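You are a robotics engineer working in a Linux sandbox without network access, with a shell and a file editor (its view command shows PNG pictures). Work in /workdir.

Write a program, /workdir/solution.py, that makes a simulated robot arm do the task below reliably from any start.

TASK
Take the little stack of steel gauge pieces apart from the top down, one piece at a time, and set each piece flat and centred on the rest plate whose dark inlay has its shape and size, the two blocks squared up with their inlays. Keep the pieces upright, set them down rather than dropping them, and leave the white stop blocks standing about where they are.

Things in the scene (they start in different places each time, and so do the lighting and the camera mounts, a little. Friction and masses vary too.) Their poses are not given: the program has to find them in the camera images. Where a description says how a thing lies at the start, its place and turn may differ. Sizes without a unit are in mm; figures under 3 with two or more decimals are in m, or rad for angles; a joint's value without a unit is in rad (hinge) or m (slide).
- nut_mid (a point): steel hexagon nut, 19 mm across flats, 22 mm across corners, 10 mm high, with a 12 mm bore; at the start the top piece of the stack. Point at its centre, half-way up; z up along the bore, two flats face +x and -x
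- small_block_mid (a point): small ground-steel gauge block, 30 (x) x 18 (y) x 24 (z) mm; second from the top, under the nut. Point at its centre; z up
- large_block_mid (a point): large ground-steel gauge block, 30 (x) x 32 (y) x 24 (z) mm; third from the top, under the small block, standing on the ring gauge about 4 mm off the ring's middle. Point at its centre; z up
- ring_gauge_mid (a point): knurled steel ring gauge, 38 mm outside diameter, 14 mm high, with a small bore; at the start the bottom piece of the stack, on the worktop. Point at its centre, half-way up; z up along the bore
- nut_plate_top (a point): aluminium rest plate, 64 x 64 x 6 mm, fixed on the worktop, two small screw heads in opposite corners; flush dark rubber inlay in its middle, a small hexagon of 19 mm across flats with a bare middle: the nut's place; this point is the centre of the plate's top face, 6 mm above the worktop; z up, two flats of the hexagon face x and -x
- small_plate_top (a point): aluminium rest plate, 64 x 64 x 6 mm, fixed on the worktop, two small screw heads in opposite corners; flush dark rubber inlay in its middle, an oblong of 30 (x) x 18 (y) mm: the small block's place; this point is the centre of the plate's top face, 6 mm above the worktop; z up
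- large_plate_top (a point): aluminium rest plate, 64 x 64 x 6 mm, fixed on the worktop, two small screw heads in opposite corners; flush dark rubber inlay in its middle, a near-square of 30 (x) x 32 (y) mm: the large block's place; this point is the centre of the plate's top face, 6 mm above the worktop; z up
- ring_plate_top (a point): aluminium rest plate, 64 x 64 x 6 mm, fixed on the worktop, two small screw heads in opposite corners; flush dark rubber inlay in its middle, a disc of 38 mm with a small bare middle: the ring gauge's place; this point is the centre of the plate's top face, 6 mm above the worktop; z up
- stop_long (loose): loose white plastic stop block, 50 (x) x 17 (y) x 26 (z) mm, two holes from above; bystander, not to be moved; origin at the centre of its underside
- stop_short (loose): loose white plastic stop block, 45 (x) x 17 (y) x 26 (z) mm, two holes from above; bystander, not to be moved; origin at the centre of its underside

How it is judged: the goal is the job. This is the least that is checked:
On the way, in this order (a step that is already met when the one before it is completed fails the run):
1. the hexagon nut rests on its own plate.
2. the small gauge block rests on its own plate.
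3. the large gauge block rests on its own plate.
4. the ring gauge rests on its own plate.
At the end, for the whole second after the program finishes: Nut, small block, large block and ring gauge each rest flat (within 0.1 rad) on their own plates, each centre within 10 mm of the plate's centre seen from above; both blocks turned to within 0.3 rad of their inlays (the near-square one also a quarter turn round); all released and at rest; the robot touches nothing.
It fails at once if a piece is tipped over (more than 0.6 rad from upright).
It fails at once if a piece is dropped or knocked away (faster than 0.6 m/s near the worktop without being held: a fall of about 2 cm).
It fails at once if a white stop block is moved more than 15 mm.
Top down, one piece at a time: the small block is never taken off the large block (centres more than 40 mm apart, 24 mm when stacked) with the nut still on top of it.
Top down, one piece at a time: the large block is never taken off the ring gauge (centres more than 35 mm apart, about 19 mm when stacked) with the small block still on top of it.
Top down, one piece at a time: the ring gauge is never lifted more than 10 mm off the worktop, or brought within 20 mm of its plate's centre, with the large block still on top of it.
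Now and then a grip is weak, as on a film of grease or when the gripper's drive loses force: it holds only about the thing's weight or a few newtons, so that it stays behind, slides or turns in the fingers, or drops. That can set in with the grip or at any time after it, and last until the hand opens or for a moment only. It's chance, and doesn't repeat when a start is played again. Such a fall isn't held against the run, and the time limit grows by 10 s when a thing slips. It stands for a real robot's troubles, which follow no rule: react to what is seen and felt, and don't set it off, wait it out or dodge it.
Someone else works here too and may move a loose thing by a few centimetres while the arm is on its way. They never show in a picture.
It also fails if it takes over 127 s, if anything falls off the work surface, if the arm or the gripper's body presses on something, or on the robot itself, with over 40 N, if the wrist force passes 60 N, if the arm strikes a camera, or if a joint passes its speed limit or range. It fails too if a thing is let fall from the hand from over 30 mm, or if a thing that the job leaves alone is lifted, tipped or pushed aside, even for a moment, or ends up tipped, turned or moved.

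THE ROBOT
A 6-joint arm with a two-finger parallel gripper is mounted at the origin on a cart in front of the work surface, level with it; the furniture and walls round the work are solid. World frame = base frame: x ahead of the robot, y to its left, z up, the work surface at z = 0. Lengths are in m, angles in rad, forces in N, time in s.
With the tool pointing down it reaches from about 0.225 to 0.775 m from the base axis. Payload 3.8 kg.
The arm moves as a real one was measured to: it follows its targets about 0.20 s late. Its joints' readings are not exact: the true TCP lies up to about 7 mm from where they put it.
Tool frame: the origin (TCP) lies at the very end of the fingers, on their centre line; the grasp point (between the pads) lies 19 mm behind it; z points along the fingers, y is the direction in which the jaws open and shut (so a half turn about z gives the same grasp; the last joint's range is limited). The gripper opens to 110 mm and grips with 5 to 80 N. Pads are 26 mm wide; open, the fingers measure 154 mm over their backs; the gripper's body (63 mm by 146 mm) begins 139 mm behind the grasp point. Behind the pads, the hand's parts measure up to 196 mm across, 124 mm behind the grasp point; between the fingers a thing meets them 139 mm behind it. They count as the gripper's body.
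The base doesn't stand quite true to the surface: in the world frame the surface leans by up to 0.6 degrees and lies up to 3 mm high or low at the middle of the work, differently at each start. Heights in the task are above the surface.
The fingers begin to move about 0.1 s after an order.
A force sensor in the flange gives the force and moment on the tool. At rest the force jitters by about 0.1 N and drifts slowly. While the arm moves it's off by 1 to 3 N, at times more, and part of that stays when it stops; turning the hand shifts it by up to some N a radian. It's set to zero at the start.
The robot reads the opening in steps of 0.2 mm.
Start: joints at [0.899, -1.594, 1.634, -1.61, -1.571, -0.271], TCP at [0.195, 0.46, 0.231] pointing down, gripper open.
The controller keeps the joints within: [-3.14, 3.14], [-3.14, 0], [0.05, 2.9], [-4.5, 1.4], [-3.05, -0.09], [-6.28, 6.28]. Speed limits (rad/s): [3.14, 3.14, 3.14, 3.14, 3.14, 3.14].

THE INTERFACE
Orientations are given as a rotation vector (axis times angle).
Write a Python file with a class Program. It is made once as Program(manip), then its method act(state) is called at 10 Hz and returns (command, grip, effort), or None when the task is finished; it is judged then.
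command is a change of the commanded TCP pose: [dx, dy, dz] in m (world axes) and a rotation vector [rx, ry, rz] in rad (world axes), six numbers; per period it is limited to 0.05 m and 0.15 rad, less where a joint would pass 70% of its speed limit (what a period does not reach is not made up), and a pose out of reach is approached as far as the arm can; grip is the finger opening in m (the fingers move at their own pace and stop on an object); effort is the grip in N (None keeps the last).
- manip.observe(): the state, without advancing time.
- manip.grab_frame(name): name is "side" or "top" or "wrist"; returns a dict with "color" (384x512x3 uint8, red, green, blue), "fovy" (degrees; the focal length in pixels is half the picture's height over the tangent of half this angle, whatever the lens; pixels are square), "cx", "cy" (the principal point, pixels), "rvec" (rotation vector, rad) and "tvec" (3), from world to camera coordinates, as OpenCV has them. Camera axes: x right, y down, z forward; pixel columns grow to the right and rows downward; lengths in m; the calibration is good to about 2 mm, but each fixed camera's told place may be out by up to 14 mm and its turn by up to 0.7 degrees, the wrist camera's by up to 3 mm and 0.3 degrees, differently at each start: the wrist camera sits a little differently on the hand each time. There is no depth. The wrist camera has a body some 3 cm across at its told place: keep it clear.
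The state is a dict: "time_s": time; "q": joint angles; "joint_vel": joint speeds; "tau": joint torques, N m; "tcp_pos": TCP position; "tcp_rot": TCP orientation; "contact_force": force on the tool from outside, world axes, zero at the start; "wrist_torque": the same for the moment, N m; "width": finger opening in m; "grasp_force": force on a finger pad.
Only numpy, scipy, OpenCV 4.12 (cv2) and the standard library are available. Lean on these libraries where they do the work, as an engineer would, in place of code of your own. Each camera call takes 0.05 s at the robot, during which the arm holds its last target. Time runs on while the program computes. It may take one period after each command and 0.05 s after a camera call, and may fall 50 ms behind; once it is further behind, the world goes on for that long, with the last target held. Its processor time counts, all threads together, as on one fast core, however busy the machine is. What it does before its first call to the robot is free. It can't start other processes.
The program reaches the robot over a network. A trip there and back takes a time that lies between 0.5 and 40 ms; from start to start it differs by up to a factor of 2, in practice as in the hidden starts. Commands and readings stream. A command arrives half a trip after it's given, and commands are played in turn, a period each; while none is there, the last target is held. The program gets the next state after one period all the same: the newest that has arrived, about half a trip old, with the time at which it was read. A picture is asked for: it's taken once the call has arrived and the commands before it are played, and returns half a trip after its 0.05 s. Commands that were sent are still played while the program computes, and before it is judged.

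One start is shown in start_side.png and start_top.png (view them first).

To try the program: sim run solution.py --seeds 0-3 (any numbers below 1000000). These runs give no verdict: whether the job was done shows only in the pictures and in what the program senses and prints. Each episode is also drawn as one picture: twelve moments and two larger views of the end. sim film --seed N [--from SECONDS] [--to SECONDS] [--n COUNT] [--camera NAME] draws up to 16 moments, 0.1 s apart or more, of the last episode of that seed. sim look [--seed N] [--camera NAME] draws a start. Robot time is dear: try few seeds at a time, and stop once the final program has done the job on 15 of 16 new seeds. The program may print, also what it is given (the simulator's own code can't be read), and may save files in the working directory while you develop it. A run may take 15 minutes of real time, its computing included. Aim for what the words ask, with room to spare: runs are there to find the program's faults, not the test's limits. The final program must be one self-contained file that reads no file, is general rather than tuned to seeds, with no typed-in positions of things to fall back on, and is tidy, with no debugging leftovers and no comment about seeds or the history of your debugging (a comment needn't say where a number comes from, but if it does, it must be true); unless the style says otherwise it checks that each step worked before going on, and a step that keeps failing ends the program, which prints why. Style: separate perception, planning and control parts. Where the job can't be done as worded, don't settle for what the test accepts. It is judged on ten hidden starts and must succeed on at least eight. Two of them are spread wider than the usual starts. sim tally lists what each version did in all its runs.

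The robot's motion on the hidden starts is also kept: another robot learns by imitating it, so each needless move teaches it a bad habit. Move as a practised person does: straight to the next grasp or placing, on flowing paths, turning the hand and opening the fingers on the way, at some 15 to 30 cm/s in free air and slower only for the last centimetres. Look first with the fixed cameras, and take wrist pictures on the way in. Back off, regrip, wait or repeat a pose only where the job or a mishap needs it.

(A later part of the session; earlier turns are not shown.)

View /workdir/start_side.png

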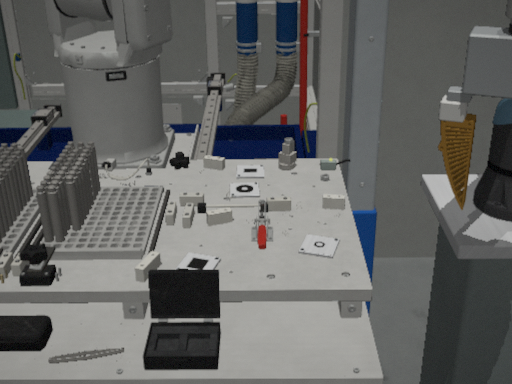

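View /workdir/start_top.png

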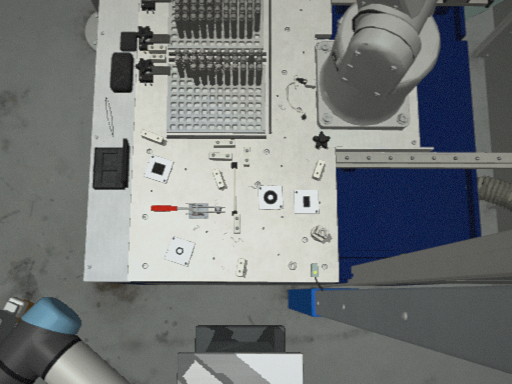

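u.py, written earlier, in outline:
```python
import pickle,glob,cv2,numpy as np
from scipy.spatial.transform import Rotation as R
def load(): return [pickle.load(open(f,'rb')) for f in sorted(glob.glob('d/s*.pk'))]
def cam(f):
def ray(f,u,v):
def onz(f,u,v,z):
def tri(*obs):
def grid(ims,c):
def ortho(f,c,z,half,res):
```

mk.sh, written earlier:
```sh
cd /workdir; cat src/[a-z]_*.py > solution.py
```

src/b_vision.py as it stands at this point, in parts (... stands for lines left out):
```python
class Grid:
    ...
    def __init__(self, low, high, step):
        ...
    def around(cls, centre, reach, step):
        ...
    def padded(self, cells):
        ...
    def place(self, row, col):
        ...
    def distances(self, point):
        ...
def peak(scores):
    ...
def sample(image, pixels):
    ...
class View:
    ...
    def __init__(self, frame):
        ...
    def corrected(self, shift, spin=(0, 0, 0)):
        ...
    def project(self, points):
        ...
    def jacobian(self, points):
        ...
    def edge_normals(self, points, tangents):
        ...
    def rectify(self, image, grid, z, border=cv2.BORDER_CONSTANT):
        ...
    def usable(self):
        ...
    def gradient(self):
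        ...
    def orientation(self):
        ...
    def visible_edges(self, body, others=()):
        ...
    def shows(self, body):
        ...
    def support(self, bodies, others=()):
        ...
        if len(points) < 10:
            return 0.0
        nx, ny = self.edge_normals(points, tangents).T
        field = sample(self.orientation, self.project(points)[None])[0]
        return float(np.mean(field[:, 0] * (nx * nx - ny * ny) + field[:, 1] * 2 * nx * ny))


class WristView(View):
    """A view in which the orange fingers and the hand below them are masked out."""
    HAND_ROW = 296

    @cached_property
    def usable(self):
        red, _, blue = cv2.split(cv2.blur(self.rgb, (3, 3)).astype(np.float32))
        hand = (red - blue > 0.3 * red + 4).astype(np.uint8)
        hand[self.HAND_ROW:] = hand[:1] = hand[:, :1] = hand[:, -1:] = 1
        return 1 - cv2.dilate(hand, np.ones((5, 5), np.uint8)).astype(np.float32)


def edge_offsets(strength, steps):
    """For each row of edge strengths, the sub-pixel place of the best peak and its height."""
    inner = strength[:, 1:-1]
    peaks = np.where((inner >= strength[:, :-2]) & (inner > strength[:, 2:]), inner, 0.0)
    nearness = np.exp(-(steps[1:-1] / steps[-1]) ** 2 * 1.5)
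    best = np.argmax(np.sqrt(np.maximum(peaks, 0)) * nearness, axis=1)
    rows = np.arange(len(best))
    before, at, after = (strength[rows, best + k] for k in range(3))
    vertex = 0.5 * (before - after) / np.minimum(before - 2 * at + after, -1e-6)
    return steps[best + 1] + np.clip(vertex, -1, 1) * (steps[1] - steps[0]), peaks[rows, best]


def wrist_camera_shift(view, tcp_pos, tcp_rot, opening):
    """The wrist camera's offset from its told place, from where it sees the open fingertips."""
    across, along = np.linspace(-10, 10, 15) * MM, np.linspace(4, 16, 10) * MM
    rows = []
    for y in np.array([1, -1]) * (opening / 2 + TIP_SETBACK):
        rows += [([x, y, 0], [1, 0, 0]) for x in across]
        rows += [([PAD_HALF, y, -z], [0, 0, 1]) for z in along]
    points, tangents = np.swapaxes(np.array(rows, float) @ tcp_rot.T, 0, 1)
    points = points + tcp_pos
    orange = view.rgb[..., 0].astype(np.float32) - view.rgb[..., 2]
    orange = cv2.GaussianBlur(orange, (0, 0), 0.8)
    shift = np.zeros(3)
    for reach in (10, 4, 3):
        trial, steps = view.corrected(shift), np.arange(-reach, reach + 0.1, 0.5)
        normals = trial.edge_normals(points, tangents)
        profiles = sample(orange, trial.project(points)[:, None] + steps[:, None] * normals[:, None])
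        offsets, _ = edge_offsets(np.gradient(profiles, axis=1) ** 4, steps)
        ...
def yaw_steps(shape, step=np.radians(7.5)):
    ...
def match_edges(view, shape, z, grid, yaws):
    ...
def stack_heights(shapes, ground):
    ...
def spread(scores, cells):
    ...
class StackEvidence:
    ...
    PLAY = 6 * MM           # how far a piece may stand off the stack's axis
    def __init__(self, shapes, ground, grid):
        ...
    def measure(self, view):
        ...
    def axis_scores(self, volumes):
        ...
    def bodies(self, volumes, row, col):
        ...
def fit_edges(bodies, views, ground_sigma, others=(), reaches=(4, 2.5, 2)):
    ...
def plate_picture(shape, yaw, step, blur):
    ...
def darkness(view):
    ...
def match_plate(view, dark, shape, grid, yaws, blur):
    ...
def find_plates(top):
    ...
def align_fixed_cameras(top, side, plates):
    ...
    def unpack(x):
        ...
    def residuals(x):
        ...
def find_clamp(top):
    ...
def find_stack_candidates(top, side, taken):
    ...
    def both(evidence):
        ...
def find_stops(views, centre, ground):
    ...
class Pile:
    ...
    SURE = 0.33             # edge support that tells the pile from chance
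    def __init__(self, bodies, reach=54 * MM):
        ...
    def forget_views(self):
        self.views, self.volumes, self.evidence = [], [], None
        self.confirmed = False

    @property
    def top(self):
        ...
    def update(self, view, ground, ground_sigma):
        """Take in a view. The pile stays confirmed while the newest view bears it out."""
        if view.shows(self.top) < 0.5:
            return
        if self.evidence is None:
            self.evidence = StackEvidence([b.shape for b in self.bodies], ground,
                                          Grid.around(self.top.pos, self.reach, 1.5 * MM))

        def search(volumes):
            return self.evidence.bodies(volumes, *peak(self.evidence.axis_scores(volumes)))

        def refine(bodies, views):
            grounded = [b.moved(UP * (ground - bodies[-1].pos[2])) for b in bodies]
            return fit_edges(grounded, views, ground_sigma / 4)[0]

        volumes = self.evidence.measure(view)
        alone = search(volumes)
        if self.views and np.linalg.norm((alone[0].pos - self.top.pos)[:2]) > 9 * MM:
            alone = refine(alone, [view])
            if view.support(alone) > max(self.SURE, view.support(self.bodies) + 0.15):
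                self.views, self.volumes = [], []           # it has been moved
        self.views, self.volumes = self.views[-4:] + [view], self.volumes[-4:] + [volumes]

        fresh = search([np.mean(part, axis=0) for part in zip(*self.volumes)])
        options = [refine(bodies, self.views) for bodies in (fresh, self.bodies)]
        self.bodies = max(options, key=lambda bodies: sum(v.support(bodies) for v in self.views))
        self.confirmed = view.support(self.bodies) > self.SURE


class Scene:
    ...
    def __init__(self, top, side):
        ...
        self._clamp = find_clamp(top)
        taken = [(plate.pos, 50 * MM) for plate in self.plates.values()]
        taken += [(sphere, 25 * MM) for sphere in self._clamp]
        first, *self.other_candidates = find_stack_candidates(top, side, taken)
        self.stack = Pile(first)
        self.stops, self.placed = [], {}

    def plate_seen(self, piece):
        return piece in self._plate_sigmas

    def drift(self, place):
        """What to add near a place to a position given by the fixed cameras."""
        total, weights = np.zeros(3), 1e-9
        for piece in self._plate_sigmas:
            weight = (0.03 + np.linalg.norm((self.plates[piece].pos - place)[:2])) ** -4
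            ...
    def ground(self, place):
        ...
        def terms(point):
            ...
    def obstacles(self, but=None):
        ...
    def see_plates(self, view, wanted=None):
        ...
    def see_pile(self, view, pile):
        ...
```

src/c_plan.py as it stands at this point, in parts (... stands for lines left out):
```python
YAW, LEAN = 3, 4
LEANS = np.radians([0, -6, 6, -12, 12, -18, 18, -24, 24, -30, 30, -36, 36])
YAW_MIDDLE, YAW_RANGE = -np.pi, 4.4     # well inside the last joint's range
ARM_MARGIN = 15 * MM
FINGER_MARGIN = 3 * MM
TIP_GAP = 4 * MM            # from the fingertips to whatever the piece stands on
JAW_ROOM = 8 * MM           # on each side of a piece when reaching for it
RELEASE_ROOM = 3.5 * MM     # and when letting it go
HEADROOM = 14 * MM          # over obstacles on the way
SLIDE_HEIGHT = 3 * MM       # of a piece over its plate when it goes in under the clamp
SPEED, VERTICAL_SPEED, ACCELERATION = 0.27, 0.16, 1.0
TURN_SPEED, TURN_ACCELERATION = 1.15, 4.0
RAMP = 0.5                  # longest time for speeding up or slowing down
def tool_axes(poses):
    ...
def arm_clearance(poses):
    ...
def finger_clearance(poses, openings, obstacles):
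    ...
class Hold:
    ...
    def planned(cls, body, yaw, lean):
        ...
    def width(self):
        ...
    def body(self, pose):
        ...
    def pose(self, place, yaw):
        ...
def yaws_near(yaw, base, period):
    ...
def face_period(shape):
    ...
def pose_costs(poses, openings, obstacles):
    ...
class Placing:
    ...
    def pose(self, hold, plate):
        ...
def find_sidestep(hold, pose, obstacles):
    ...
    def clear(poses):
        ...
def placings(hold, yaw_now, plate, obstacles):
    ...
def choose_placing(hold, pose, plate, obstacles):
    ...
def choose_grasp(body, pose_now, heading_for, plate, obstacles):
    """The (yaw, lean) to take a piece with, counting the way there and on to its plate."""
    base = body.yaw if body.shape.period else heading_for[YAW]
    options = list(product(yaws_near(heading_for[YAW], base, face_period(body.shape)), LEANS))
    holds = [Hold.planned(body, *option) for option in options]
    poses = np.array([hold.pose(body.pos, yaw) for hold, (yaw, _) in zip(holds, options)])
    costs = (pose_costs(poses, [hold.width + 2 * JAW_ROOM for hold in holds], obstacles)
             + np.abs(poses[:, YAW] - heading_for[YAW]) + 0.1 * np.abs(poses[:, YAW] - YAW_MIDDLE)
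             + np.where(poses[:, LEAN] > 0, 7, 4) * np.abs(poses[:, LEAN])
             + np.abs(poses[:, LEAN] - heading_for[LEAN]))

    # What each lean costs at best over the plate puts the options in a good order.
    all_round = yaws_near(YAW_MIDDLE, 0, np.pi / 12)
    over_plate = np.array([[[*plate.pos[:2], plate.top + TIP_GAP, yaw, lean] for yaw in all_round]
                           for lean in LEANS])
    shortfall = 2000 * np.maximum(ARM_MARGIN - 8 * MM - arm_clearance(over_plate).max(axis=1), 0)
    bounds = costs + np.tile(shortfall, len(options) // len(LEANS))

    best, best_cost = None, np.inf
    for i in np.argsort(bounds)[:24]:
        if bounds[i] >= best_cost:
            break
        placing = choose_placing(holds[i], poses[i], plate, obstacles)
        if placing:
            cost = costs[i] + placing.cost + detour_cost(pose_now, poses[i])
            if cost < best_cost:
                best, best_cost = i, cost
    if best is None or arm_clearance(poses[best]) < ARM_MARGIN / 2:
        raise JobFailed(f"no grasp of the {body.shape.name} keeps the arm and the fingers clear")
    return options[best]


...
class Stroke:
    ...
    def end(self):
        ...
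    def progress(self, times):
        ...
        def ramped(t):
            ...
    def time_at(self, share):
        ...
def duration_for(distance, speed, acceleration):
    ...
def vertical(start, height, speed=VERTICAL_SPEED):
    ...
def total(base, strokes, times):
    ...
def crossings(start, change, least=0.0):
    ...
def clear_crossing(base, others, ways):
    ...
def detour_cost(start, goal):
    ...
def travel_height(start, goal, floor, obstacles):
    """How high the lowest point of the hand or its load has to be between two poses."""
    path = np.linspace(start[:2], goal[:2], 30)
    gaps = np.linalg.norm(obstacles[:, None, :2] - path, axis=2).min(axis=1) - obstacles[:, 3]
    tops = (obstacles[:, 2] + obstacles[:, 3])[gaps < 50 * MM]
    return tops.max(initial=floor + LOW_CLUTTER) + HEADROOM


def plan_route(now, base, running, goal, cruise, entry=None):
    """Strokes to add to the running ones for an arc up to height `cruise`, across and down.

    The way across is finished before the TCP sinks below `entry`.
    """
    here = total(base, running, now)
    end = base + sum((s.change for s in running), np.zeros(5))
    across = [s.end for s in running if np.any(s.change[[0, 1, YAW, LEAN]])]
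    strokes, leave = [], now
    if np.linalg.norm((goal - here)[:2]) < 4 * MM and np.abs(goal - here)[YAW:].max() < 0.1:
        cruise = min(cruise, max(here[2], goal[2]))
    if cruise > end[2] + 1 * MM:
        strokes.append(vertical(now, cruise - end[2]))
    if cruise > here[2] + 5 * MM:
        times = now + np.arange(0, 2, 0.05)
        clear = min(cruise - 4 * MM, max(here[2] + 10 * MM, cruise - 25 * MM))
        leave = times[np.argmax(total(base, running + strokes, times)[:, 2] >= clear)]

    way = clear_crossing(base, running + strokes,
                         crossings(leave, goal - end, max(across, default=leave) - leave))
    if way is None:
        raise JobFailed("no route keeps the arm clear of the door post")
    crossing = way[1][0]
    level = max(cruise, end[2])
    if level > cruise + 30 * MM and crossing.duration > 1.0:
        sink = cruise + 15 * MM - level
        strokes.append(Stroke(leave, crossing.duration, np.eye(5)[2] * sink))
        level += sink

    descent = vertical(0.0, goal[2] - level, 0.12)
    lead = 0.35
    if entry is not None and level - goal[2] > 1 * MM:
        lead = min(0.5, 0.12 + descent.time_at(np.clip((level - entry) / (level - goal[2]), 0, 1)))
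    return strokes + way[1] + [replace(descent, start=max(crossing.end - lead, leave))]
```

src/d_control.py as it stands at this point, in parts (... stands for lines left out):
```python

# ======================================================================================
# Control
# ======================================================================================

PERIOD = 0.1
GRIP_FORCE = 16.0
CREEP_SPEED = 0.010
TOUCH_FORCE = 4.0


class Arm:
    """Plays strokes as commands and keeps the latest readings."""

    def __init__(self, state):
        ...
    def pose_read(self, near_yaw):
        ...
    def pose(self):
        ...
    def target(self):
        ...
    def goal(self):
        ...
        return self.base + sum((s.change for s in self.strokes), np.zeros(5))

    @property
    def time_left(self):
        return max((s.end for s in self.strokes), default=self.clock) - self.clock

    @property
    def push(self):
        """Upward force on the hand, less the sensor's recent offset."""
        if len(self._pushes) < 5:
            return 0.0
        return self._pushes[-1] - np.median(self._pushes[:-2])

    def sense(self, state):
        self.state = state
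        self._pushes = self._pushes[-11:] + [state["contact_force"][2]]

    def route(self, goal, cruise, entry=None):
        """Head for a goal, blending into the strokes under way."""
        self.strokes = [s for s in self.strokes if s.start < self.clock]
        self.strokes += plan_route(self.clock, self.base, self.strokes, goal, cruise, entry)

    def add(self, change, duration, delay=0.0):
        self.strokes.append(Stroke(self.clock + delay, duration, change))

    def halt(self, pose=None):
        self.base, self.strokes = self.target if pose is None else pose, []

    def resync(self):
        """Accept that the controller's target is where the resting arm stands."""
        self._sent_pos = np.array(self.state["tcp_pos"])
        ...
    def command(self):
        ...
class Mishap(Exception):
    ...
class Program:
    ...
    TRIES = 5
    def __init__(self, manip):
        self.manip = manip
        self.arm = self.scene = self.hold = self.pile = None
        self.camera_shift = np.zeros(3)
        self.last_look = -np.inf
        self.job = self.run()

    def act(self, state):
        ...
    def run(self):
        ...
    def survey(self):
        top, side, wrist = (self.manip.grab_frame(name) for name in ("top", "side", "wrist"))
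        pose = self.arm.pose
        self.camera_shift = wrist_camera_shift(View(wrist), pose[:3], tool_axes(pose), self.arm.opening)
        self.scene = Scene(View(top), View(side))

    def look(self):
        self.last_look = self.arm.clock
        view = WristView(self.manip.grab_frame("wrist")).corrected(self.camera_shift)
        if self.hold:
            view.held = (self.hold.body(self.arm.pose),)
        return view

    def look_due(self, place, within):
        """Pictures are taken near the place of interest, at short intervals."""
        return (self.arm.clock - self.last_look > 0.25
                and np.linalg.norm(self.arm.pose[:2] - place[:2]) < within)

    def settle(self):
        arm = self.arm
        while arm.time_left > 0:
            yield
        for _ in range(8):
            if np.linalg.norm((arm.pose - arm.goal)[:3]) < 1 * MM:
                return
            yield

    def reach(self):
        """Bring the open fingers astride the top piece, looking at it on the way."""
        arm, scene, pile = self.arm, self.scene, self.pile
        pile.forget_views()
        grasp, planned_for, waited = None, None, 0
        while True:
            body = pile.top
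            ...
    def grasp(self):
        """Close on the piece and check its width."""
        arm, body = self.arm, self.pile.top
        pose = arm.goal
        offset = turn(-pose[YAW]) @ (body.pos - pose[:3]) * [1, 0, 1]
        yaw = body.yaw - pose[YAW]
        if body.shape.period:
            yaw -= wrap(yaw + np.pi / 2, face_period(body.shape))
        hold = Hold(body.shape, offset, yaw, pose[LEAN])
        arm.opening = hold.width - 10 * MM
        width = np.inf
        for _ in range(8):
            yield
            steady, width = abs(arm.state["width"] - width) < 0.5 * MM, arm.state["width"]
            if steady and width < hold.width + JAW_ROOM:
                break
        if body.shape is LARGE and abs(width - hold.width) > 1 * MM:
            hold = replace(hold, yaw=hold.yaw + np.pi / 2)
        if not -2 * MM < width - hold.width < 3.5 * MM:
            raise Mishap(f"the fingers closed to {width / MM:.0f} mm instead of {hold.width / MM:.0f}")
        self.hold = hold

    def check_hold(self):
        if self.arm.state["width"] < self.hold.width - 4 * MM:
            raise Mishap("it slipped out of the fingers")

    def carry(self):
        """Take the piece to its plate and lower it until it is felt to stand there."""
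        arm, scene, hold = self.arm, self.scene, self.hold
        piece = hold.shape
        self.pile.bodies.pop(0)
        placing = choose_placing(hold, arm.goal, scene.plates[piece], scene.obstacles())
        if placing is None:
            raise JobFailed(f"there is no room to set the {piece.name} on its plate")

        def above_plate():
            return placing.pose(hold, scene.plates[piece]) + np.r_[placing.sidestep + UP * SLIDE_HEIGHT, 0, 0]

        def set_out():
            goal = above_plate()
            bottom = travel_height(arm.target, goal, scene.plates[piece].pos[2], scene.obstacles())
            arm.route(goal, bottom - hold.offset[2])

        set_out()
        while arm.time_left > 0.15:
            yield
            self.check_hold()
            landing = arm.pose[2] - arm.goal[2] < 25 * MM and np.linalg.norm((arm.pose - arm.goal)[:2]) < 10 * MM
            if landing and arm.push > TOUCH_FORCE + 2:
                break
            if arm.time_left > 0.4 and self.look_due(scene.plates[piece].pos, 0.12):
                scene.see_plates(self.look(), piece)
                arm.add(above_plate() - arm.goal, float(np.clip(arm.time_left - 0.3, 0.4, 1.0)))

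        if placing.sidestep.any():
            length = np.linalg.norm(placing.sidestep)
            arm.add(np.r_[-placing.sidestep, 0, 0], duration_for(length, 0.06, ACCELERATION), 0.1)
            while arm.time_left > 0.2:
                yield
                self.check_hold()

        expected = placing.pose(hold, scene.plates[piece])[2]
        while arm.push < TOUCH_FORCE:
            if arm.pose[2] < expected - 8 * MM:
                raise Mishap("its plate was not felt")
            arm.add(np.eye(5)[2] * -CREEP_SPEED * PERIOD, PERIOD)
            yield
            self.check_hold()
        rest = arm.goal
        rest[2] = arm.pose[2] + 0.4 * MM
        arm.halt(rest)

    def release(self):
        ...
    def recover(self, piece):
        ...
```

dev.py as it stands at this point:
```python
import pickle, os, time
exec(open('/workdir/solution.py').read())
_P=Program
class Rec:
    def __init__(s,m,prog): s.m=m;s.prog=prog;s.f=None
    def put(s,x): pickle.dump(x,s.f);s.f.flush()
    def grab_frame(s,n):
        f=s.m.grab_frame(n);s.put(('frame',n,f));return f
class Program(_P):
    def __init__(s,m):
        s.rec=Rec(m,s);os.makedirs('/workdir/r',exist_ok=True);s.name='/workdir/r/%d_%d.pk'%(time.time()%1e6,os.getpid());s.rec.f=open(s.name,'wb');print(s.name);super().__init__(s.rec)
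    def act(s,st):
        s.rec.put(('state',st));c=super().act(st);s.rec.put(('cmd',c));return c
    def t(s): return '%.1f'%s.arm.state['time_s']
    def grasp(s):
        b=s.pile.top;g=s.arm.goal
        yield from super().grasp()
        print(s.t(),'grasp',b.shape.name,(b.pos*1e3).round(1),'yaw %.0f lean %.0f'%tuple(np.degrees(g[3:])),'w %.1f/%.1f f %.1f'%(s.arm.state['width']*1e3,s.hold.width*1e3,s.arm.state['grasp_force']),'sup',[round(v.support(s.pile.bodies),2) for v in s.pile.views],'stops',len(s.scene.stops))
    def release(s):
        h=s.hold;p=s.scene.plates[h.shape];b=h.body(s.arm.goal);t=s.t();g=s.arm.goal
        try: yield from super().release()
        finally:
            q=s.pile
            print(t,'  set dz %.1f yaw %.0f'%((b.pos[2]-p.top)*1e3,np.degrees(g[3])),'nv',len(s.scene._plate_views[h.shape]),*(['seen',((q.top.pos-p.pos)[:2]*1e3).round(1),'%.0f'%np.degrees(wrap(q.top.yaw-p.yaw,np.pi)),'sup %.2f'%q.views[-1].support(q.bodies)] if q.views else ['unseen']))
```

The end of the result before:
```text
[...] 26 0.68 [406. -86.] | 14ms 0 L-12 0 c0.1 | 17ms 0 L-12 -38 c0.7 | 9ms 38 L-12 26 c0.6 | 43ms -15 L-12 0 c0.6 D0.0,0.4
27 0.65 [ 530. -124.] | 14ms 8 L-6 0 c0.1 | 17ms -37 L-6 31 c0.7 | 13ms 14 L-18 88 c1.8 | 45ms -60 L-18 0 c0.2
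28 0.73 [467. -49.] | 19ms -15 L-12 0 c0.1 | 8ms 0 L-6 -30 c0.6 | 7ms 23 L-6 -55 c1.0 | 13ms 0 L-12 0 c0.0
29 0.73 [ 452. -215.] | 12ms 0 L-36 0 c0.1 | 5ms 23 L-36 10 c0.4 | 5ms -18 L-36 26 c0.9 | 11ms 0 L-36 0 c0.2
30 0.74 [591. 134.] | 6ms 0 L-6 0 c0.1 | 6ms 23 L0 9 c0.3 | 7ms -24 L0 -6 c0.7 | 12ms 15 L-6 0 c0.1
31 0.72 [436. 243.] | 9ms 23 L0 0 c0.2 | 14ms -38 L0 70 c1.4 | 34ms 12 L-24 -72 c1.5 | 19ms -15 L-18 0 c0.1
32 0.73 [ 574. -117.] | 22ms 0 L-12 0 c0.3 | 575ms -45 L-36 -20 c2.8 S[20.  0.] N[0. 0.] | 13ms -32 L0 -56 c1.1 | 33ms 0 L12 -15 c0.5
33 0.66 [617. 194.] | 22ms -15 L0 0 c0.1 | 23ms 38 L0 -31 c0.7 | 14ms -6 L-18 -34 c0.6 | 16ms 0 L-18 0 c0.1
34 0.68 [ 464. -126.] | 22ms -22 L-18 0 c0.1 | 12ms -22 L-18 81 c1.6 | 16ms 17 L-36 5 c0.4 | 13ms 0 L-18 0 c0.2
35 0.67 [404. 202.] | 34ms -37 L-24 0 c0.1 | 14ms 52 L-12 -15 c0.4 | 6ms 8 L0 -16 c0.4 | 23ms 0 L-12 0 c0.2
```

```bash
cd /workdir; sim run dev.py --seeds 0-2
```

```text
seed 0: ran (6.07 s, 0.36 s of it while the program computed)
  peaks (forces smoothed over 0.04 s; joint_speed as a share of its limit): {'wrist_N': 1.79, 'joint_speed': 0.19}
  printed:
    /workdir/r/222523_1955.pk
    4.8 s, nut: the fingers closed to 16 mm instead of 19
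    Stopping: no recovery yet.
seed 1: ran (5.73 s, 0.37 s of it while the program computed)
  peaks (forces smoothed over 0.04 s; joint_speed as a share of its limit): {'wrist_N': 1.27, 'joint_speed': 0.29}
  printed:
    /workdir/r/222523_1953.pk
    4.4 s, nut: the fingers closed to 16 mm instead of 19
    Stopping: no recovery yet.
seed 2: ran (6.05 s, 0.38 s of it while the program computed)
  peaks (forces smoothed over 0.04 s; joint_speed as a share of its limit): {'wrist_N': 2.02, 'joint_speed': 0.23}
  printed:
    /workdir/r/222523_1957.pk
    4.8 s, nut: the fingers closed to 16 mm instead of 19
    Stopping: no recovery yet.
seed 0 drawn, picture: /workdir/pics/film_49_0.png
seed 1 drawn, picture: /workdir/pics/film_49_1.png
seed 2 drawn, picture: /workdir/pics/film_49_2.png
3 run
```

```bash
cd /workdir; cat >> u.py <<'E'
def rec(n):
    f=open(glob.glob('r/*%s*'%n)[0],'rb');o=[]
    while True:
        try:o.append(pickle.load(f))
        except Exception: return o
E
cat > tr.py <<'E'
from u import *
import sys
np.set_printoptions(precision=1,suppress=True,linewidth=200)
a,b=map(float,sys.argv[2:4]);p=None;pic=''
for e in rec(sys.argv[1]):
    if e[0]=='state':
        s=e[1]
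        if p is None:p=s['tcp_pos'].copy()
    elif e[0]=='frame':pic='PIC'
    elif e[1] is not None:
        c=e[1];p=p+c[0][:3]
        if a<=s['time_s']<=b:print('%.2f'%s['time_s'],s['tcp_pos']*1e3,'cmd',p*1e3,'v %.0f w %.1f'%(np.linalg.norm(c[0][:3])*1e4,np.linalg.norm(c[0][3:])*10),'grip %.1f %.1f %.1fN'%(c[1]*1e3,s['width']*1e3,s['grasp_force']),s['contact_force'],pic)
        pic=''
E
python3 tr.py _1953 0 6
```

View /workdir/pics/film_49_0.png

```text
0.00 [195.1 460.4 231.1] cmd [195.8 459.9 230.9] v 9 w 0.0 grip 37.9 110.4 0.0N [0. 0. 0.] PIC
0.62 [195.1 460.4 231.1] cmd [200.3 456.4 229.5] v 59 w 0.0 grip 37.9 110.4 0.0N [ 0.3  0.3 -0.2] 
0.72 [195.6 460.  230.9] cmd [211.  448.2 226.3] v 139 w 0.0 grip 37.9 84.5 0.0N [-0.6  0.1 -1. ] 
0.82 [198.  458.2 230.2] cmd [227.9 435.2 221.2] v 219 w 0.1 grip 37.9 48.0 0.0N [-0.9  1.3 -0.1] 
0.93 [204.4 453.3 228.3] cmd [248.6 419.3 214.9] v 269 w 0.1 grip 37.9 39.2 0.0N [-1.7  1.8 -0.2] 
1.02 [216.2 444.6 224.9] cmd [270.1 402.9 208.5] v 278 w 0.1 grip 37.9 38.1 0.0N [-1.4  0.7  0.4] 
1.12 [232.7 432.3 220. ] cmd [291.5 386.5 202. ] v 278 w 0.1 grip 37.9 38.1 0.0N [-0.3  1.  -0.3] 
1.23 [252.1 417.8 214.1] cmd [312.9 370.1 195.6] v 278 w 0.1 grip 37.9 37.8 0.0N [-1.3  0.7  0.5] 
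1.32 [272.8 402.1 207.9] cmd [334.4 353.6 189.1] v 278 w 0.1 grip 37.9 37.8 0.0N [0.3 0.8 0.8] 
1.43 [294.  386.  201.6] cmd [355.8 337.2 182.7] v 278 w 0.1 grip 37.9 37.8 0.0N [ 1.9  1.6 -0.6] 
1.52 [315.3 369.8 195.2] cmd [377.2 320.8 176.2] v 278 w 0.1 grip 37.9 37.8 0.0N [0.4 0.7 0.6] 
1.62 [336.5 353.4 188.7] cmd [398.7 304.4 169.7] v 278 w 0.1 grip 37.9 37.8 0.0N [-0.8  1.2 -0.4] 
1.73 [358.  337.  182.3] cmd [420.1 288.  163.3] v 278 w 0.1 grip 37.9 37.8 0.0N [-1.1  0.3  0.1] PIC
1.88 [386.6 314.7 173.5] cmd [441.5 271.5 156.8] v 278 w 0.1 grip 37.9 37.8 0.0N [0.2 1.3 1.5] 
1.98 [403.8 301.4 168.4] cmd [463.  255.1 150.4] v 278 w 0.1 grip 37.9 37.8 0.0N [-0.6  1.2  0.7] 
2.08 [423.3 286.7 162.7] cmd [484.4 238.7 143.9] v 278 w 0.1 grip 37.9 37.8 0.0N [ 0.5  0.8 -0.1] PIC
2.23 [451.  265.2 154.2] cmd [505.6 222.  137.4] v 277 w 0.2 grip 37.9 37.8 0.0N [1.7 1.9 0.3] 
2.33 [468.1 252.1 149.1] cmd [526.5 205.1 131. ] v 277 w 0.6 grip 37.9 37.8 0.0N [-0.3  0.8  0.7] 
2.42 [487.5 237.2 143.4] cmd [547.4 188.  124.5] v 278 w 0.8 grip 37.9 37.8 0.0N [-0.4 -0.   0.4] PIC
2.58 [514.8 215.3 134.8] cmd [567.9 170.8 118.3] v 274 w 0.7 grip 37.9 37.8 0.0N [ 0.   2.3 -0.2] 
2.67 [531.6 201.8 129.8] cmd [585.4 156.1 113.2] v 234 w 0.3 grip 37.9 37.8 0.0N [0.9 1.3 1.3] 
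2.77 [550.2 186.5 124.1] cmd [597.7 145.8 109.9] v 164 w 0.3 grip 37.9 37.8 0.0N [-0.2  1.4  1.6] PIC
2.92 [574.6 165.7 116.6] cmd [604.5 140.1 108.6] v 90 w 0.9 grip 37.9 37.8 0.0N [0.6 1.3 0.3] 
3.02 [586.5 155.6 113.2] cmd [607.7 137.5 108. ] v 42 w 1.1 grip 37.9 37.8 0.0N [2.1 0.8 0.8] 
3.12 [596.  147.5 110.7] cmd [609.7 136.  106.5] v 30 w 1.0 grip 37.9 37.8 0.0N [1.5 0.9 0.7] PIC
3.27 [604.4 140.3 108.7] cmd [610.6 136.  105. ] v 17 w 0.9 grip 37.9 37.8 0.0N [ 1.1  1.1 -0.1] 
3.38 [607.3 138.  107.6] cmd [610.5 136.7  95.6] v 94 w 0.6 grip 37.9 37.8 0.0N [-0.3  0.6  0.1] 
3.48 [609.2 136.8 105.9] cmd [610.4 137.   80.6] v 150 w 0.2 grip 37.9 37.8 0.0N [0.5 0.5 1.2] PIC
3.63 [610.3 136.6  98.6] cmd [610.4 137.   72.9] v 77 w 0.0 grip 37.9 37.8 0.0N [-0.7 -0.5  0.2] 
3.73 [610.6 136.7  90.5] cmd [610.4 137.   72. ] v 10 w 0.0 grip 37.9 37.8 0.0N [-1.   0.1  0. ] 
3.83 [610.5 136.9  81.5] cmd [610.4 137.   72. ] v 0 w 0.0 grip 37.9 37.8 0.0N [-1.7 -0.1 -0.9] 
3.93 [610.4 136.9  76. ] cmd [610.4 137.   72. ] v 0 w 0.0 grip 37.9 37.8 0.0N [-1.7 -0.  -0.1] 
4.03 [610.4 136.9  73.5] cmd [610.4 137.   72. ] v 0 w 0.0 grip 37.9 37.8 0.0N [-2.  -0.2  0. ] 
4.13 [610.4 137.   72.5] cmd [610.4 137.   72. ] v 0 w 0.0 grip 9.0 37.8 0.0N [-1.5 -0.1 -0.2] 
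4.23 [610.4 137.   72.1] cmd [610.4 137.   72. ] v 0 w 0.0 grip 9.0 37.8 0.0N [-1.6 -0.6  0.2] 
4.33 [610.4 137.   72. ] cmd [610.4 137.   72. ] v 0 w 0.0 grip 9.0 16.3 12.3N [-1.7  0.1  0.3]
```

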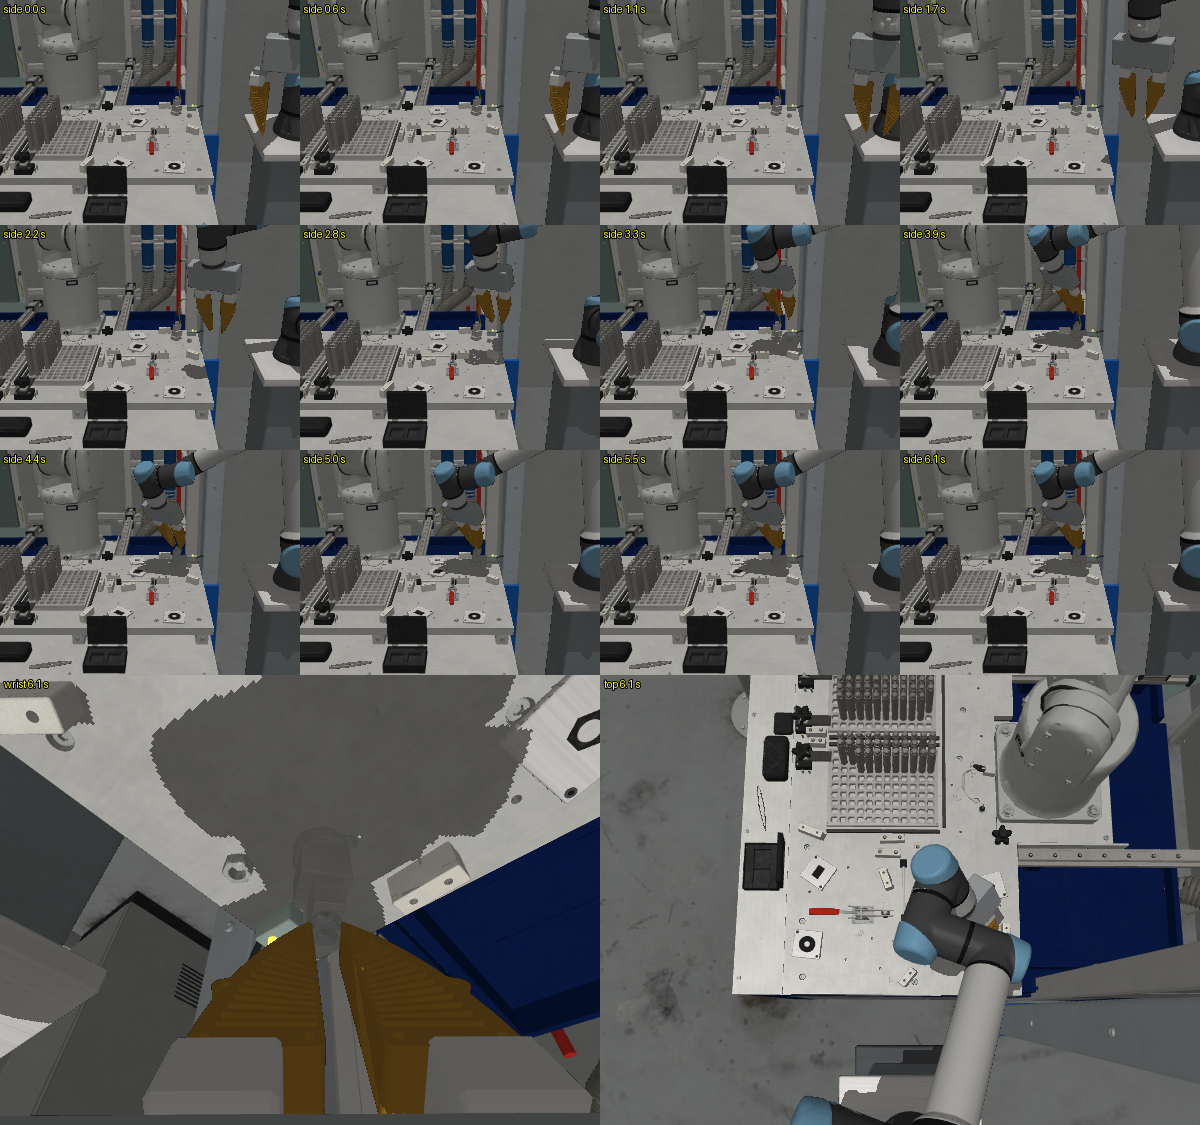

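```bash
cd /workdir; cat > replay.py <<'E'
from u import *
import sys,solution as S
np.set_printoptions(precision=1,suppress=True,linewidth=200)
E=rec(sys.argv[1]);it=iter(E)
class M:
    def grab_frame(s,n):
        e=next(it);assert e[0]=='frame',e[0];return e[2]
P=S.Program(M());ims=[]
ro=S.Arm.route
def route(s,g,c,e=None):
    ro(s,g,c,e);print('  route t=%.1f clock %.1f'%(s.state['time_s'],s.clock),[('%.2f+%.2f'%(k.start,k.duration),(k.change*[1e3,1e3,1e3,57,57]).round().astype(int).tolist()) for k in s.strokes])
S.Arm.route=route
up=S.Pile.update
def update(s,v,g,sg):
    up(s,v,g,sg)
    if s.views and s.views[-1] is v:
        print('%.1f'%P.arm.state['time_s'],s.top.shape.name,s.top.pos*1e3,'%.0f'%np.degrees(s.top.yaw),'g %.1f+-%.1f'%(g*1e3,sg*1e3),'sup %.2f'%v.support(s.bodies),len(s.views));ims.append(overlay(v,s.bodies,80,3))
S.Pile.update=update
try:
    for e in it:
        if e[0]=='state':P.act(e[1])
except AssertionError: print('diverged')
cv2.imwrite('w.png',grid(ims[:48],8))
E
python3 replay.py _1953; python3 replay.py _1955
```

View /workdir/w.png

```text
  route t=0.0 clock 0.0 [('0.00+2.40', [0, 0, -123, 0, 0]), ('0.00+2.40', [407, -312, 0, 0, 0]), ('0.00+2.40', [0, 0, 0, -7, -6]), ('1.97+0.31', [0, 0, -15, 0, 0])]
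2.1 nut [598.8 146.1  61.6] 27 g 0.0+-4.2 sup 0.42 1
  route t=2.1 clock 1.5 [('0.00+2.40', [0, 0, -123, 0, 0]), ('0.00+2.40', [407, -312, 0, 0, 0]), ('0.00+2.40', [0, 0, 0, -7, -6]), ('1.50+0.90', [-4, -4, 0, 0, 0]), ('1.50+0.90', [0, 0, 0, 27, 0]), ('1.90+0.69', [0, 0, -41, 0, 0])]
2.4 nut [613.  135.   62.1] 53 g 0.0+-4.2 sup 0.65 1
  route t=2.4 clock 1.8 [('0.00+2.40', [0, 0, -123, 0, 0]), ('0.00+2.40', [407, -312, 0, 0, 0]), ('0.00+2.40', [0, 0, 0, -7, -6]), ('1.50+0.90', [-4, -4, 0, 0, 0]), ('1.50+0.90', [0, 0, 0, 27, 0]), ('1.80+1.02', [14, -11, 0, 0, 0]), ('1.80+1.02', [0, 0, 0, -34, 0]), ('2.32+0.68', [0, 0, -41, 0, 0])]
3.1 nut [611.3 138.   66.6] 48 g 4.8+-1.8 sup 0.59 2
  route t=3.1 clock 2.4 [('0.00+2.40', [0, 0, -123, 0, 0]), ('0.00+2.40', [407, -312, 0, 0, 0]), ('0.00+2.40', [0, 0, 0, -7, -6]), ('1.50+0.90', [-4, -4, 0, 0, 0]), ('1.50+0.90', [0, 0, 0, 27, 0]), ('1.80+1.02', [14, -11, 0, 0, 0]), ('1.80+1.02', [0, 0, 0, -34, 0]), ('2.32+0.68', [0, 0, -41, 0, 0]), ('2.40+0.44', [0, 0, 30, 0, 0]), ('2.40+0.42', [-2, 3, 0, 0, 0]), ('2.40+0.42', [0, 0, 0, -4, 0]), ('2.48+0.43', [0, 0, -26, 0, 0])]
3.5 nut [611.3 138.   66.4] 49 g 4.8+-1.7 sup 0.63 3
4.4 s, nut: the fingers closed to 16 mm instead of 19
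Stopping: no recovery yet.
  route t=0.0 clock 0.0 [('0.00+3.00', [0, 0, -118, 0, 0]), ('0.00+3.00', [223, -637, 0, 0, 0]), ('0.00+3.00', [0, 0, 0, -14, -30]), ('2.57+0.31', [0, 0, -15, 0, 0])]
3.0 nut [ 421.  -174.4   62.1] 33 g 0.0+-4.4 sup 0.66 1
  route t=3.0 clock 2.4 [('0.00+3.00', [0, 0, -118, 0, 0]), ('0.00+3.00', [223, -637, 0, 0, 0]), ('0.00+3.00', [0, 0, 0, -14, -30]), ('2.40+0.74', [-2, -1, 0, 0, 0]), ('2.40+0.74', [0, 0, 0, -20, 0]), ('2.64+0.68', [0, 0, -41, 0, 0])]
3.4 nut [ 421.2 -171.5   64.2] 48 g 0.0+-4.3 sup 0.53 2
  route t=3.4 clock 2.7 [('0.00+3.00', [0, 0, -118, 0, 0]), ('0.00+3.00', [223, -637, 0, 0, 0]), ('0.00+3.00', [0, 0, 0, -14, -30]), ('2.40+0.74', [-2, -1, 0, 0, 0]), ('2.40+0.74', [0, 0, 0, -20, 0]), ('2.64+0.68', [0, 0, -41, 0, 0]), ('2.70+0.42', [0, 0, 28, 0, 0]), ('2.70+0.65', [1, 2, 0, 0, 0]), ('2.70+0.65', [0, 0, 0, 15, 0]), ('3.01+0.43', [0, 0, -26, 0, 0])]
3.7 nut [ 420.9 -169.5   65.2] 50 g 0.0+-4.3 sup 0.43 3
4.8 s, nut: the fingers closed to 16 mm instead of 19
Stopping: no recovery yet.
```

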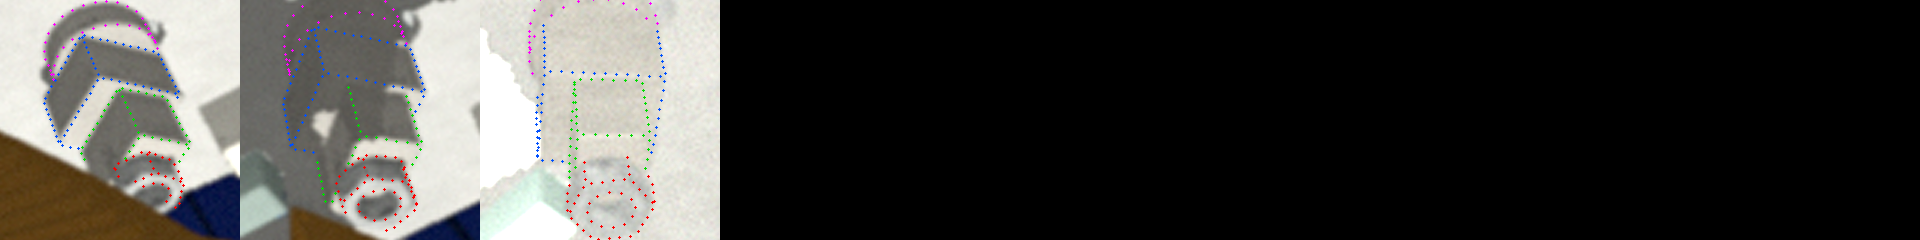

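```bash
cd /workdir; python3 - <<'E'
p='src/b_vision.py';s=open(p).read()
a=s.index('class WristView(');b=s.index('def edge_offsets')
s=s[:a]+'''class WristView(View):
    """A view in which the orange fingers and the hand below them are masked out."""
    TIP_ROW, CARRIER_ROW, BODY_ROW, MIDDLE_COLUMN = 200, 294, 345, 275

    @cached_property
    def usable(self):
        red, _, blue = cv2.split(cv2.blur(self.rgb, (3, 3)).astype(np.float32))
        hand = (red - blue > 0.3 * red + 4).astype(np.uint8)
        for side in (hand[self.CARRIER_ROW:, self.MIDDLE_COLUMN:],
                     hand[self.CARRIER_ROW:, self.MIDDLE_COLUMN::-1]):
            side[:] = np.maximum.accumulate(side, axis=1)
        hand[self.BODY_ROW:] = hand[:1] = hand[:, :1] = hand[:, -1:] = 1
        return 1 - cv2.dilate(hand, np.ones((5, 5), np.uint8)).astype(np.float32)


class WristCamera:
    """The camera on the hand: its true mounting, and what it would see from a pose."""

    def __init__(self, frame, tcp_pos, tcp_rot, opening):
        self.shift = wrist_camera_shift(View(frame), tcp_pos, tcp_rot, opening)
        self._first, self._tcp_pos, self._tcp_rot = self.view(frame), tcp_pos, tcp_rot

    def view(self, frame):
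        return WristView(frame).corrected(self.shift)

    def would_see(self, point, tcp_pos, tcp_rot, opening):
        """Whether a point is well inside the picture and not behind a finger."""
        col, row = self._first.project(self._tcp_rot @ tcp_rot.T @ (point - tcp_pos) + self._tcp_pos)
        aside, below = abs(col - WristView.MIDDLE_COLUMN), row - WristView.TIP_ROW
        half_gap = 0.75 * opening / MM
        between = aside < half_gap + 0.3 * max(below - 40, 0) - 8 and row < WristView.BODY_ROW - 20
        return 30 < col < 480 and 30 < row and (between or below < min(0.4 * (aside - half_gap), 90) - 10)


'''+s[b:]
s=s.replace('''        self.confirmed = False

''','''        self.confirmed = self.steady = False

''')
s=s.replace('''        """Take in a view. The pile stays confirmed while the newest view bears it out."""
        if view.shows(self.top) < 0.5:
            return
''','''        """Take in a view. The pile is confirmed while the newest view bears it out, and
        steady if that view has hardly changed the estimate."""
        if min(view.shows(body) for body in self.bodies[:2]) < 0.6:
            return
        before, was_confirmed = self.top, self.confirmed
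''')
s=s.replace('''        self.confirmed = view.support(self.bodies) > self.SURE
''','''        self.confirmed = view.support(self.bodies) > self.SURE
        self.steady = (self.confirmed and was_confirmed
                       and np.linalg.norm((self.top.pos - before.pos)[:2]) < 3 * MM)
''')
s=s.replace('''    def plate_seen(self, piece):
        return piece in self._plate_sigmas
''','''    def plates_little_seen(self):
        return [plate for piece, plate in self.plates.items() if len(self._plate_views[piece]) < 2]
''')
open(p,'w').write(s)

p='src/c_plan.py';s=open(p).read()
s=s.replace("base = body.yaw if body.shape.period","base = body.yaw + np.pi / 2 if body.shape.period")
a=s.index('def plan_route(')
s=s[:a]+'''def plan_route(now, base, running, goal):
    """Strokes to add to the running ones for an arc up to the goal's height and across."""
    here = total(base, running, now)
    change = goal - base - sum((s.change for s in running), np.zeros(5))
    strokes, leave = [], now
    if change[2] > 1 * MM:
        strokes.append(vertical(now, change[2]))
    if goal[2] > here[2] + 8 * MM:
        times = now + np.arange(0, 2, 0.05)
        clear = min(goal[2] - 4 * MM, max(here[2] + 10 * MM, goal[2] - 25 * MM))
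        leave = times[np.argmax(total(base, running + strokes, times)[:, 2] >= clear)]

    least = crossing_end(running, leave) - leave
    way = clear_crossing(base, running + strokes, crossings(leave, change, least))
    if way is None:
        raise JobFailed("no route keeps the arm clear of the door post")
    strokes += way[1]
    if change[2] < -20 * MM:
        sink = vertical(leave, change[2])
        strokes.append(replace(sink, duration=max(sink.duration, way[1][0].duration)))
    return strokes


def crossing_end(strokes, now):
    """When the hand stops moving across and turning."""
    return max([now] + [s.end for s in strokes
                        if np.linalg.norm(s.change[:2]) > 4 * MM or np.abs(s.change[YAW:]).max() > 0.1])
'''
open(p,'w').write(s)

p='src/d_control.py';s=open(p).read()
s=s.replace('''    def route(self, goal, cruise, entry=None):''','''    def route(self, goal):''').replace("goal, cruise, entry)","goal)")
s=s.replace('''    @property
    def push(self):''','''    @property
    def crossing_left(self):
        return crossing_end(self.strokes, self.clock) - self.clock

    @property
    def push(self):''')
s=s.replace('''        self.arm = self.scene = self.hold = self.pile = None
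        self.camera_shift = np.zeros(3)
''','''        self.arm = self.camera = self.scene = self.hold = self.pile = None
''')
s=s.replace("self.camera_shift = wrist_camera_shift(View(wrist), pose","self.camera = WristCamera(wrist, pose")
s=s.replace('WristView(self.manip.grab_frame("wrist")).corrected(self.camera_shift)','self.camera.view(self.manip.grab_frame("wrist"))')
a=s.index('    def look_due(');b=s.index('    def settle(')
s=s[:a]+'''    def look_due(self, body, within, interval=0.25):
        """Whether a picture taken now would show a body from near enough to be of use."""
        pose = self.arm.pose
        return (self.arm.clock - self.last_look > interval
                and np.linalg.norm((pose[:3] - body.pos)[:2]) < within
                and self.camera.would_see(np.r_[body.pos[:2], body.top - 5 * MM], pose[:3],
                                          tool_axes(pose), self.arm.state["width"]))

'''+s[b:]
a=s.index('    def reach(');b=s.index('    def grasp(')
s=s[:a]+'''    def aim(self, grasp):
        """The hold and the pose that a grasp comes to with the pile as last seen."""
        body, (yaw, lean) = self.pile.top, grasp
        if body.shape.period:
            yaw += wrap(body.yaw + np.pi / 2 - yaw, face_period(body.shape))
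        hold = Hold.planned(body, yaw, lean)
        return hold, hold.pose(body.pos, yaw)

    def head_for_pile(self):
        """Choose a grasp and set out for the point above it."""
        arm, scene, body = self.arm, self.scene, self.pile.top
        obstacles = scene.obstacles(but=self.pile)
        grasp = choose_grasp(body, arm.target, arm.goal, scene.plates[body.shape], obstacles)
        _, goal = self.aim(grasp)
        tips = max(travel_height(arm.target, goal, scene.ground(body.pos)[0], obstacles),
                   body.top + (20 * MM if scene.placed else 40 * MM))
        goal[2] = tips + PAD_HALF * np.abs(np.sin([arm.target[LEAN], goal[LEAN]])).max()
        arm.route(goal)
        return grasp

    def watch_pile(self):
        """Take a picture if one is due. True if the grasp has to be chosen anew."""
        scene, pile, before = self.scene, self.pile, self.pile.top
        if not (self.look_due(before, 0.16 if scene.placed else 0.3)
                or not scene.placed and any(self.look_due(plate, 0.4, 0.45)
                                            for plate in scene.plates_little_seen())):
            return False
        view, was_confirmed = self.look(), pile.confirmed
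        scene.see_plates(view)
        scene.see_pile(view, pile)
        body = pile.top
        changed = pile.confirmed and (
            not was_confirmed or np.linalg.norm((body.pos - before.pos)[:2]) > 6 * MM
            or body.shape.period and abs(wrap(body.yaw - before.yaw, face_period(body.shape))) > 0.3)
        ground = scene.ground(body.pos)[0]
        if changed and body.pos[2] + TIP_GAP < ground + LOW_CLUTTER:
            scene.stops = find_stops([view], body.pos, ground)
        return changed

    def reach(self):
        """Bring the open fingers astride the top piece, looking at it on the way."""
        self.pile.forget_views()
        grasp = self.head_for_pile()
        while True:
            grasp = yield from self.approach(grasp)
            if (yield from self.descend(grasp)):
                return
            self.arm.halt()
            grasp = self.head_for_pile()

    def approach(self, grasp):
        """Follow the route until the pile is surely seen and it is time to go down."""
        arm, pile, waited = self.arm, self.pile, 0
        while True:
            hold, goal = self.aim(grasp)
            drop = arm.goal[2] - goal[2]
            above = (drop - pile.top.shape.height + TIP_GAP - 5 * MM) / drop
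            lead = min(0.5, 0.1 + vertical(0.0, drop, DESCENT_SPEED).time_at(above))
            if arm.crossing_left < 0.9:
                arm.opening = hold.width + 2 * JAW_ROOM
            if pile.steady and arm.crossing_left < lead:
                return grasp
            waited = waited + 1 if arm.time_left <= 0 else 0
            if waited > 12:
                raise Mishap("it is not where it was expected")
            yield
            if self.watch_pile():
                grasp = self.head_for_pile()
            elif pile.confirmed:
                arm.steer((self.aim(grasp)[1] - arm.goal) * [1, 1, 0, 1, 1])

    def descend(self, grasp):
        """Go down astride the piece. False if it turns out to be somewhere else."""
        arm, pile = self.arm, self.pile
        arm.strokes.append(vertical(arm.clock, self.aim(grasp)[1][2] - arm.goal[2], DESCENT_SPEED))
        late = 0
        while arm.time_left > 0 or np.linalg.norm((arm.pose - arm.goal)[:3]) > 2 * MM:
            yield
            if arm.push > TOUCH_FORCE + 2:
                early = arm.pose[2] - arm.goal[2]
                arm.halt(arm.pose + np.eye(5)[2] * 2.5 * MM)
                if early > 5 * MM:
                    raise Mishap("the fingers met something on the way down")
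                yield from self.settle()
                break
            if arm.target[2] > pile.top.top - 5 * MM:
                if self.watch_pile():
                    return False
                arm.steer(self.aim(grasp)[1] - arm.goal)
            late = late + 1 if arm.time_left <= 0 else 0
            if late > 8:
                arm.resync()
                raise Mishap("the hand did not arrive")
        return True

'''+s[b:]
s=s.replace('''    def halt(self, pose=None):''','''    def steer(self, change):
        """Blend in a small correction, to be complete by the end of the way across."""
        if np.linalg.norm(change[:3]) > 0.3 * MM or abs(change[YAW]) > 0.02:
            self.add(change, max(self.crossing_left, 0.4, 1.7 * abs(change[YAW])))

    def halt(self, pose=None):''')
s=s.replace("CREEP_SPEED =","DESCENT_SPEED = 0.12\nCREEP_SPEED =")
s=s.replace("if not -2 * MM < width - hold.width < 3.5 * MM:","if not -5 * MM < width - hold.width < 1.5 * MM:")
s=s.replace('''        if body.shape is LARGE and abs(width - hold.width) > 1 * MM:
            hold = replace(hold, yaw=hold.yaw + np.pi / 2)
''','')
s=s.replace("self.hold.width - 4 * MM","self.hold.width - 7 * MM").replace("arm.opening = hold.width - 10 * MM","arm.opening = hold.width - 14 * MM")
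a=s.index('        def set_out():');b=s.index('        if placing.sidestep.any()')
s=s[:a]+'''        goal = above_plate()
        goal[2] = travel_height(arm.target, goal, scene.plates[piece].pos[2], scene.obstacles()) - hold.offset[2]
        goal[2] = max(goal[2], arm.goal[2] + HEADROOM)
        arm.route(goal)
        lowering = False
        while not lowering or arm.time_left > 0.15:
            if not lowering and arm.crossing_left < 0.4:
                arm.strokes.append(vertical(arm.clock, above_plate()[2] - arm.goal[2], DESCENT_SPEED))
                lowering = True
            yield
            self.check_hold()
            if lowering and arm.pose[2] - arm.goal[2] < 25 * MM and arm.push > TOUCH_FORCE + 2:
                break
            if (not lowering or arm.time_left > 0.4) and self.look_due(scene.plates[piece], 0.12):
                scene.see_plates(self.look(), piece)
                arm.steer((above_plate() - arm.goal) * [1, 1, lowering, 1, 1])

'''+s[b:]
open(p,'w').write(s)
s=open('replay.py').read().replace("g,c,e=None","g").replace("g,c,e","g");open('replay.py','w').write(s)
E
sh mk.sh; rm r/*; sim run dev.py --seeds 0-2
```

```text
seed 0: ran (30.62 s, 0.38 s of it while the program computed)
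  peaks (forces smoothed over 0.04 s; joint_speed as a share of its limit): {'wrist_N': 12.84, 'joint_speed': 0.36}
  printed:
    /workdir/r/222627_2082.pk
    6.0 grasp nut [ 422.2 -168.    67.8] yaw -107 lean -30 w 15.4/19.0 f 16.1 sup [0.36, 0.4, 0.41, 0.52, 0.52] stops 0
    8.8   set dz -0.1 yaw -107 nv 5 seen [ 0.4 -0.3] -9 sup 0.54
    11.9 grasp small block [ 424.  -166.7   44.7] yaw -140 lean -30 w 16.3/18.0 f 16.0 sup [0.4, 0.39, 0.37] stops 0
    15.2   set dz 1.5 yaw -214 nv 2 seen [-0.3 -0.3] 3 sup 0.74
    19.6 grasp large block [ 423.8 -165.    19.9] yaw -141 lean -24 w 30.1/32.0 f 16.0 sup [0.51, 0.45, 0.41] stops 1
    22.0   set dz 0.6 yaw -202 nv 3 seen [-0.  -0.3] 1 sup 0.76
    25.1 grasp ring gauge [ 425.6 -162.5    5.7] yaw -157 lean -24 w 33.9/37.9 f 16.0 sup [0.72, 0.46, 0.4, 0.43] stops 0
    28.0   set dz 0.6 yaw -157 nv 2 seen [ 0.5 -0. ] 8 sup 0.67
    All four pieces are on their plates.
seed 1: ran (31.22 s, 0.38 s of it while the program computed)
  peaks (forces smoothed over 0.04 s; joint_speed as a share of its limit): {'wrist_N': 19.52, 'joint_speed': 0.37}
  printed:
    /workdir/r/222627_2083.pk
    5.5 grasp nut [611.6 137.9  65.6] yaw -103 lean -6 w 15.8/19.0 f 16.7 sup [0.64, 0.56, 0.59, 0.62, 0.64] stops 0
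    8.8   set dz -2.2 yaw -103 nv 0 seen [0.5 0.9] 53 sup 0.52
    12.4 grasp small block [612.4 137.3  42.8] yaw -141 lean 0 w 16.5/18.0 f 16.0 sup [0.7, 0.51, 0.62] stops 0
    15.0   set dz -0.2 yaw -177 nv 3 seen [1.  0.3] -1 sup 0.57
    19.3 grasp large block [612.9 136.9  18.7] yaw -58 lean -24 w 28.2/30.0 f 16.0 sup [0.65, 0.75, 0.76, 0.62, 0.59] stops 0
    22.3   set dz -2.1 yaw -93 nv 1 seen [0.7 1.7] -2 sup 0.62
    25.9 grasp ring gauge [615.7 139.7   4.8] yaw -93 lean 0 w 34.1/38.0 f 16.0 sup [0.76, 0.58, 0.73] stops 0
    28.6   set dz -0.5 yaw -93 nv 2 seen [0.3 0.4] 29 sup 0.73
    All four pieces are on their plates.
seed 2: ran (28.27 s, 0.38 s of it while the program computed)
  peaks (forces smoothed over 0.04 s; joint_speed as a share of its limit): {'wrist_N': 15.35, 'joint_speed': 0.43}
  printed:
    /workdir/r/222627_2084.pk
    5.4 grasp nut [577.3 -26.9  65. ] yaw -128 lean -12 w 15.8/19.0 f 16.4 sup [0.64, 0.59, 0.61, 0.61, 0.58] stops 0
    7.9   set dz -0.2 yaw -128 nv 2 seen [ 0.6 -0.1] 54 sup 0.59
    11.5 grasp small block [579.5 -26.4  42.2] yaw -201 lean -6 w 27.9/30.0 f 16.0 sup [0.69, 0.62, 0.6, 0.67, 0.7] stops 0
    14.5   set dz 0.8 yaw -114 nv 5 seen [-0.1  0.3] 0 sup 0.76
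    17.4 grasp large block [580.  -25.1  17.6] yaw -104 lean 0 w 30.6/32.0 f 16.0 sup [0.61, 0.7, 0.63] stops 0
    20.0   set dz 0.5 yaw -171 nv 4 seen [-0.4 -0.4] -0 sup 0.80
    23.4 grasp ring gauge [579.1 -31.8   3.6] yaw -171 lean 0 w 34.3/38.0 f 16.1 sup [0.63, 0.77, 0.71, 0.57] stops 0
    25.6   set dz 1.8 yaw -171 nv 3 seen [ 0.2 -0.5] 29 sup 0.82
    All four pieces are on their plates.
seed 0 drawn, picture: /workdir/pics/film_52_0.png
seed 1 drawn, picture: /workdir/pics/film_52_1.png
seed 2 drawn, picture: /workdir/pics/film_52_2.png
3 run
```

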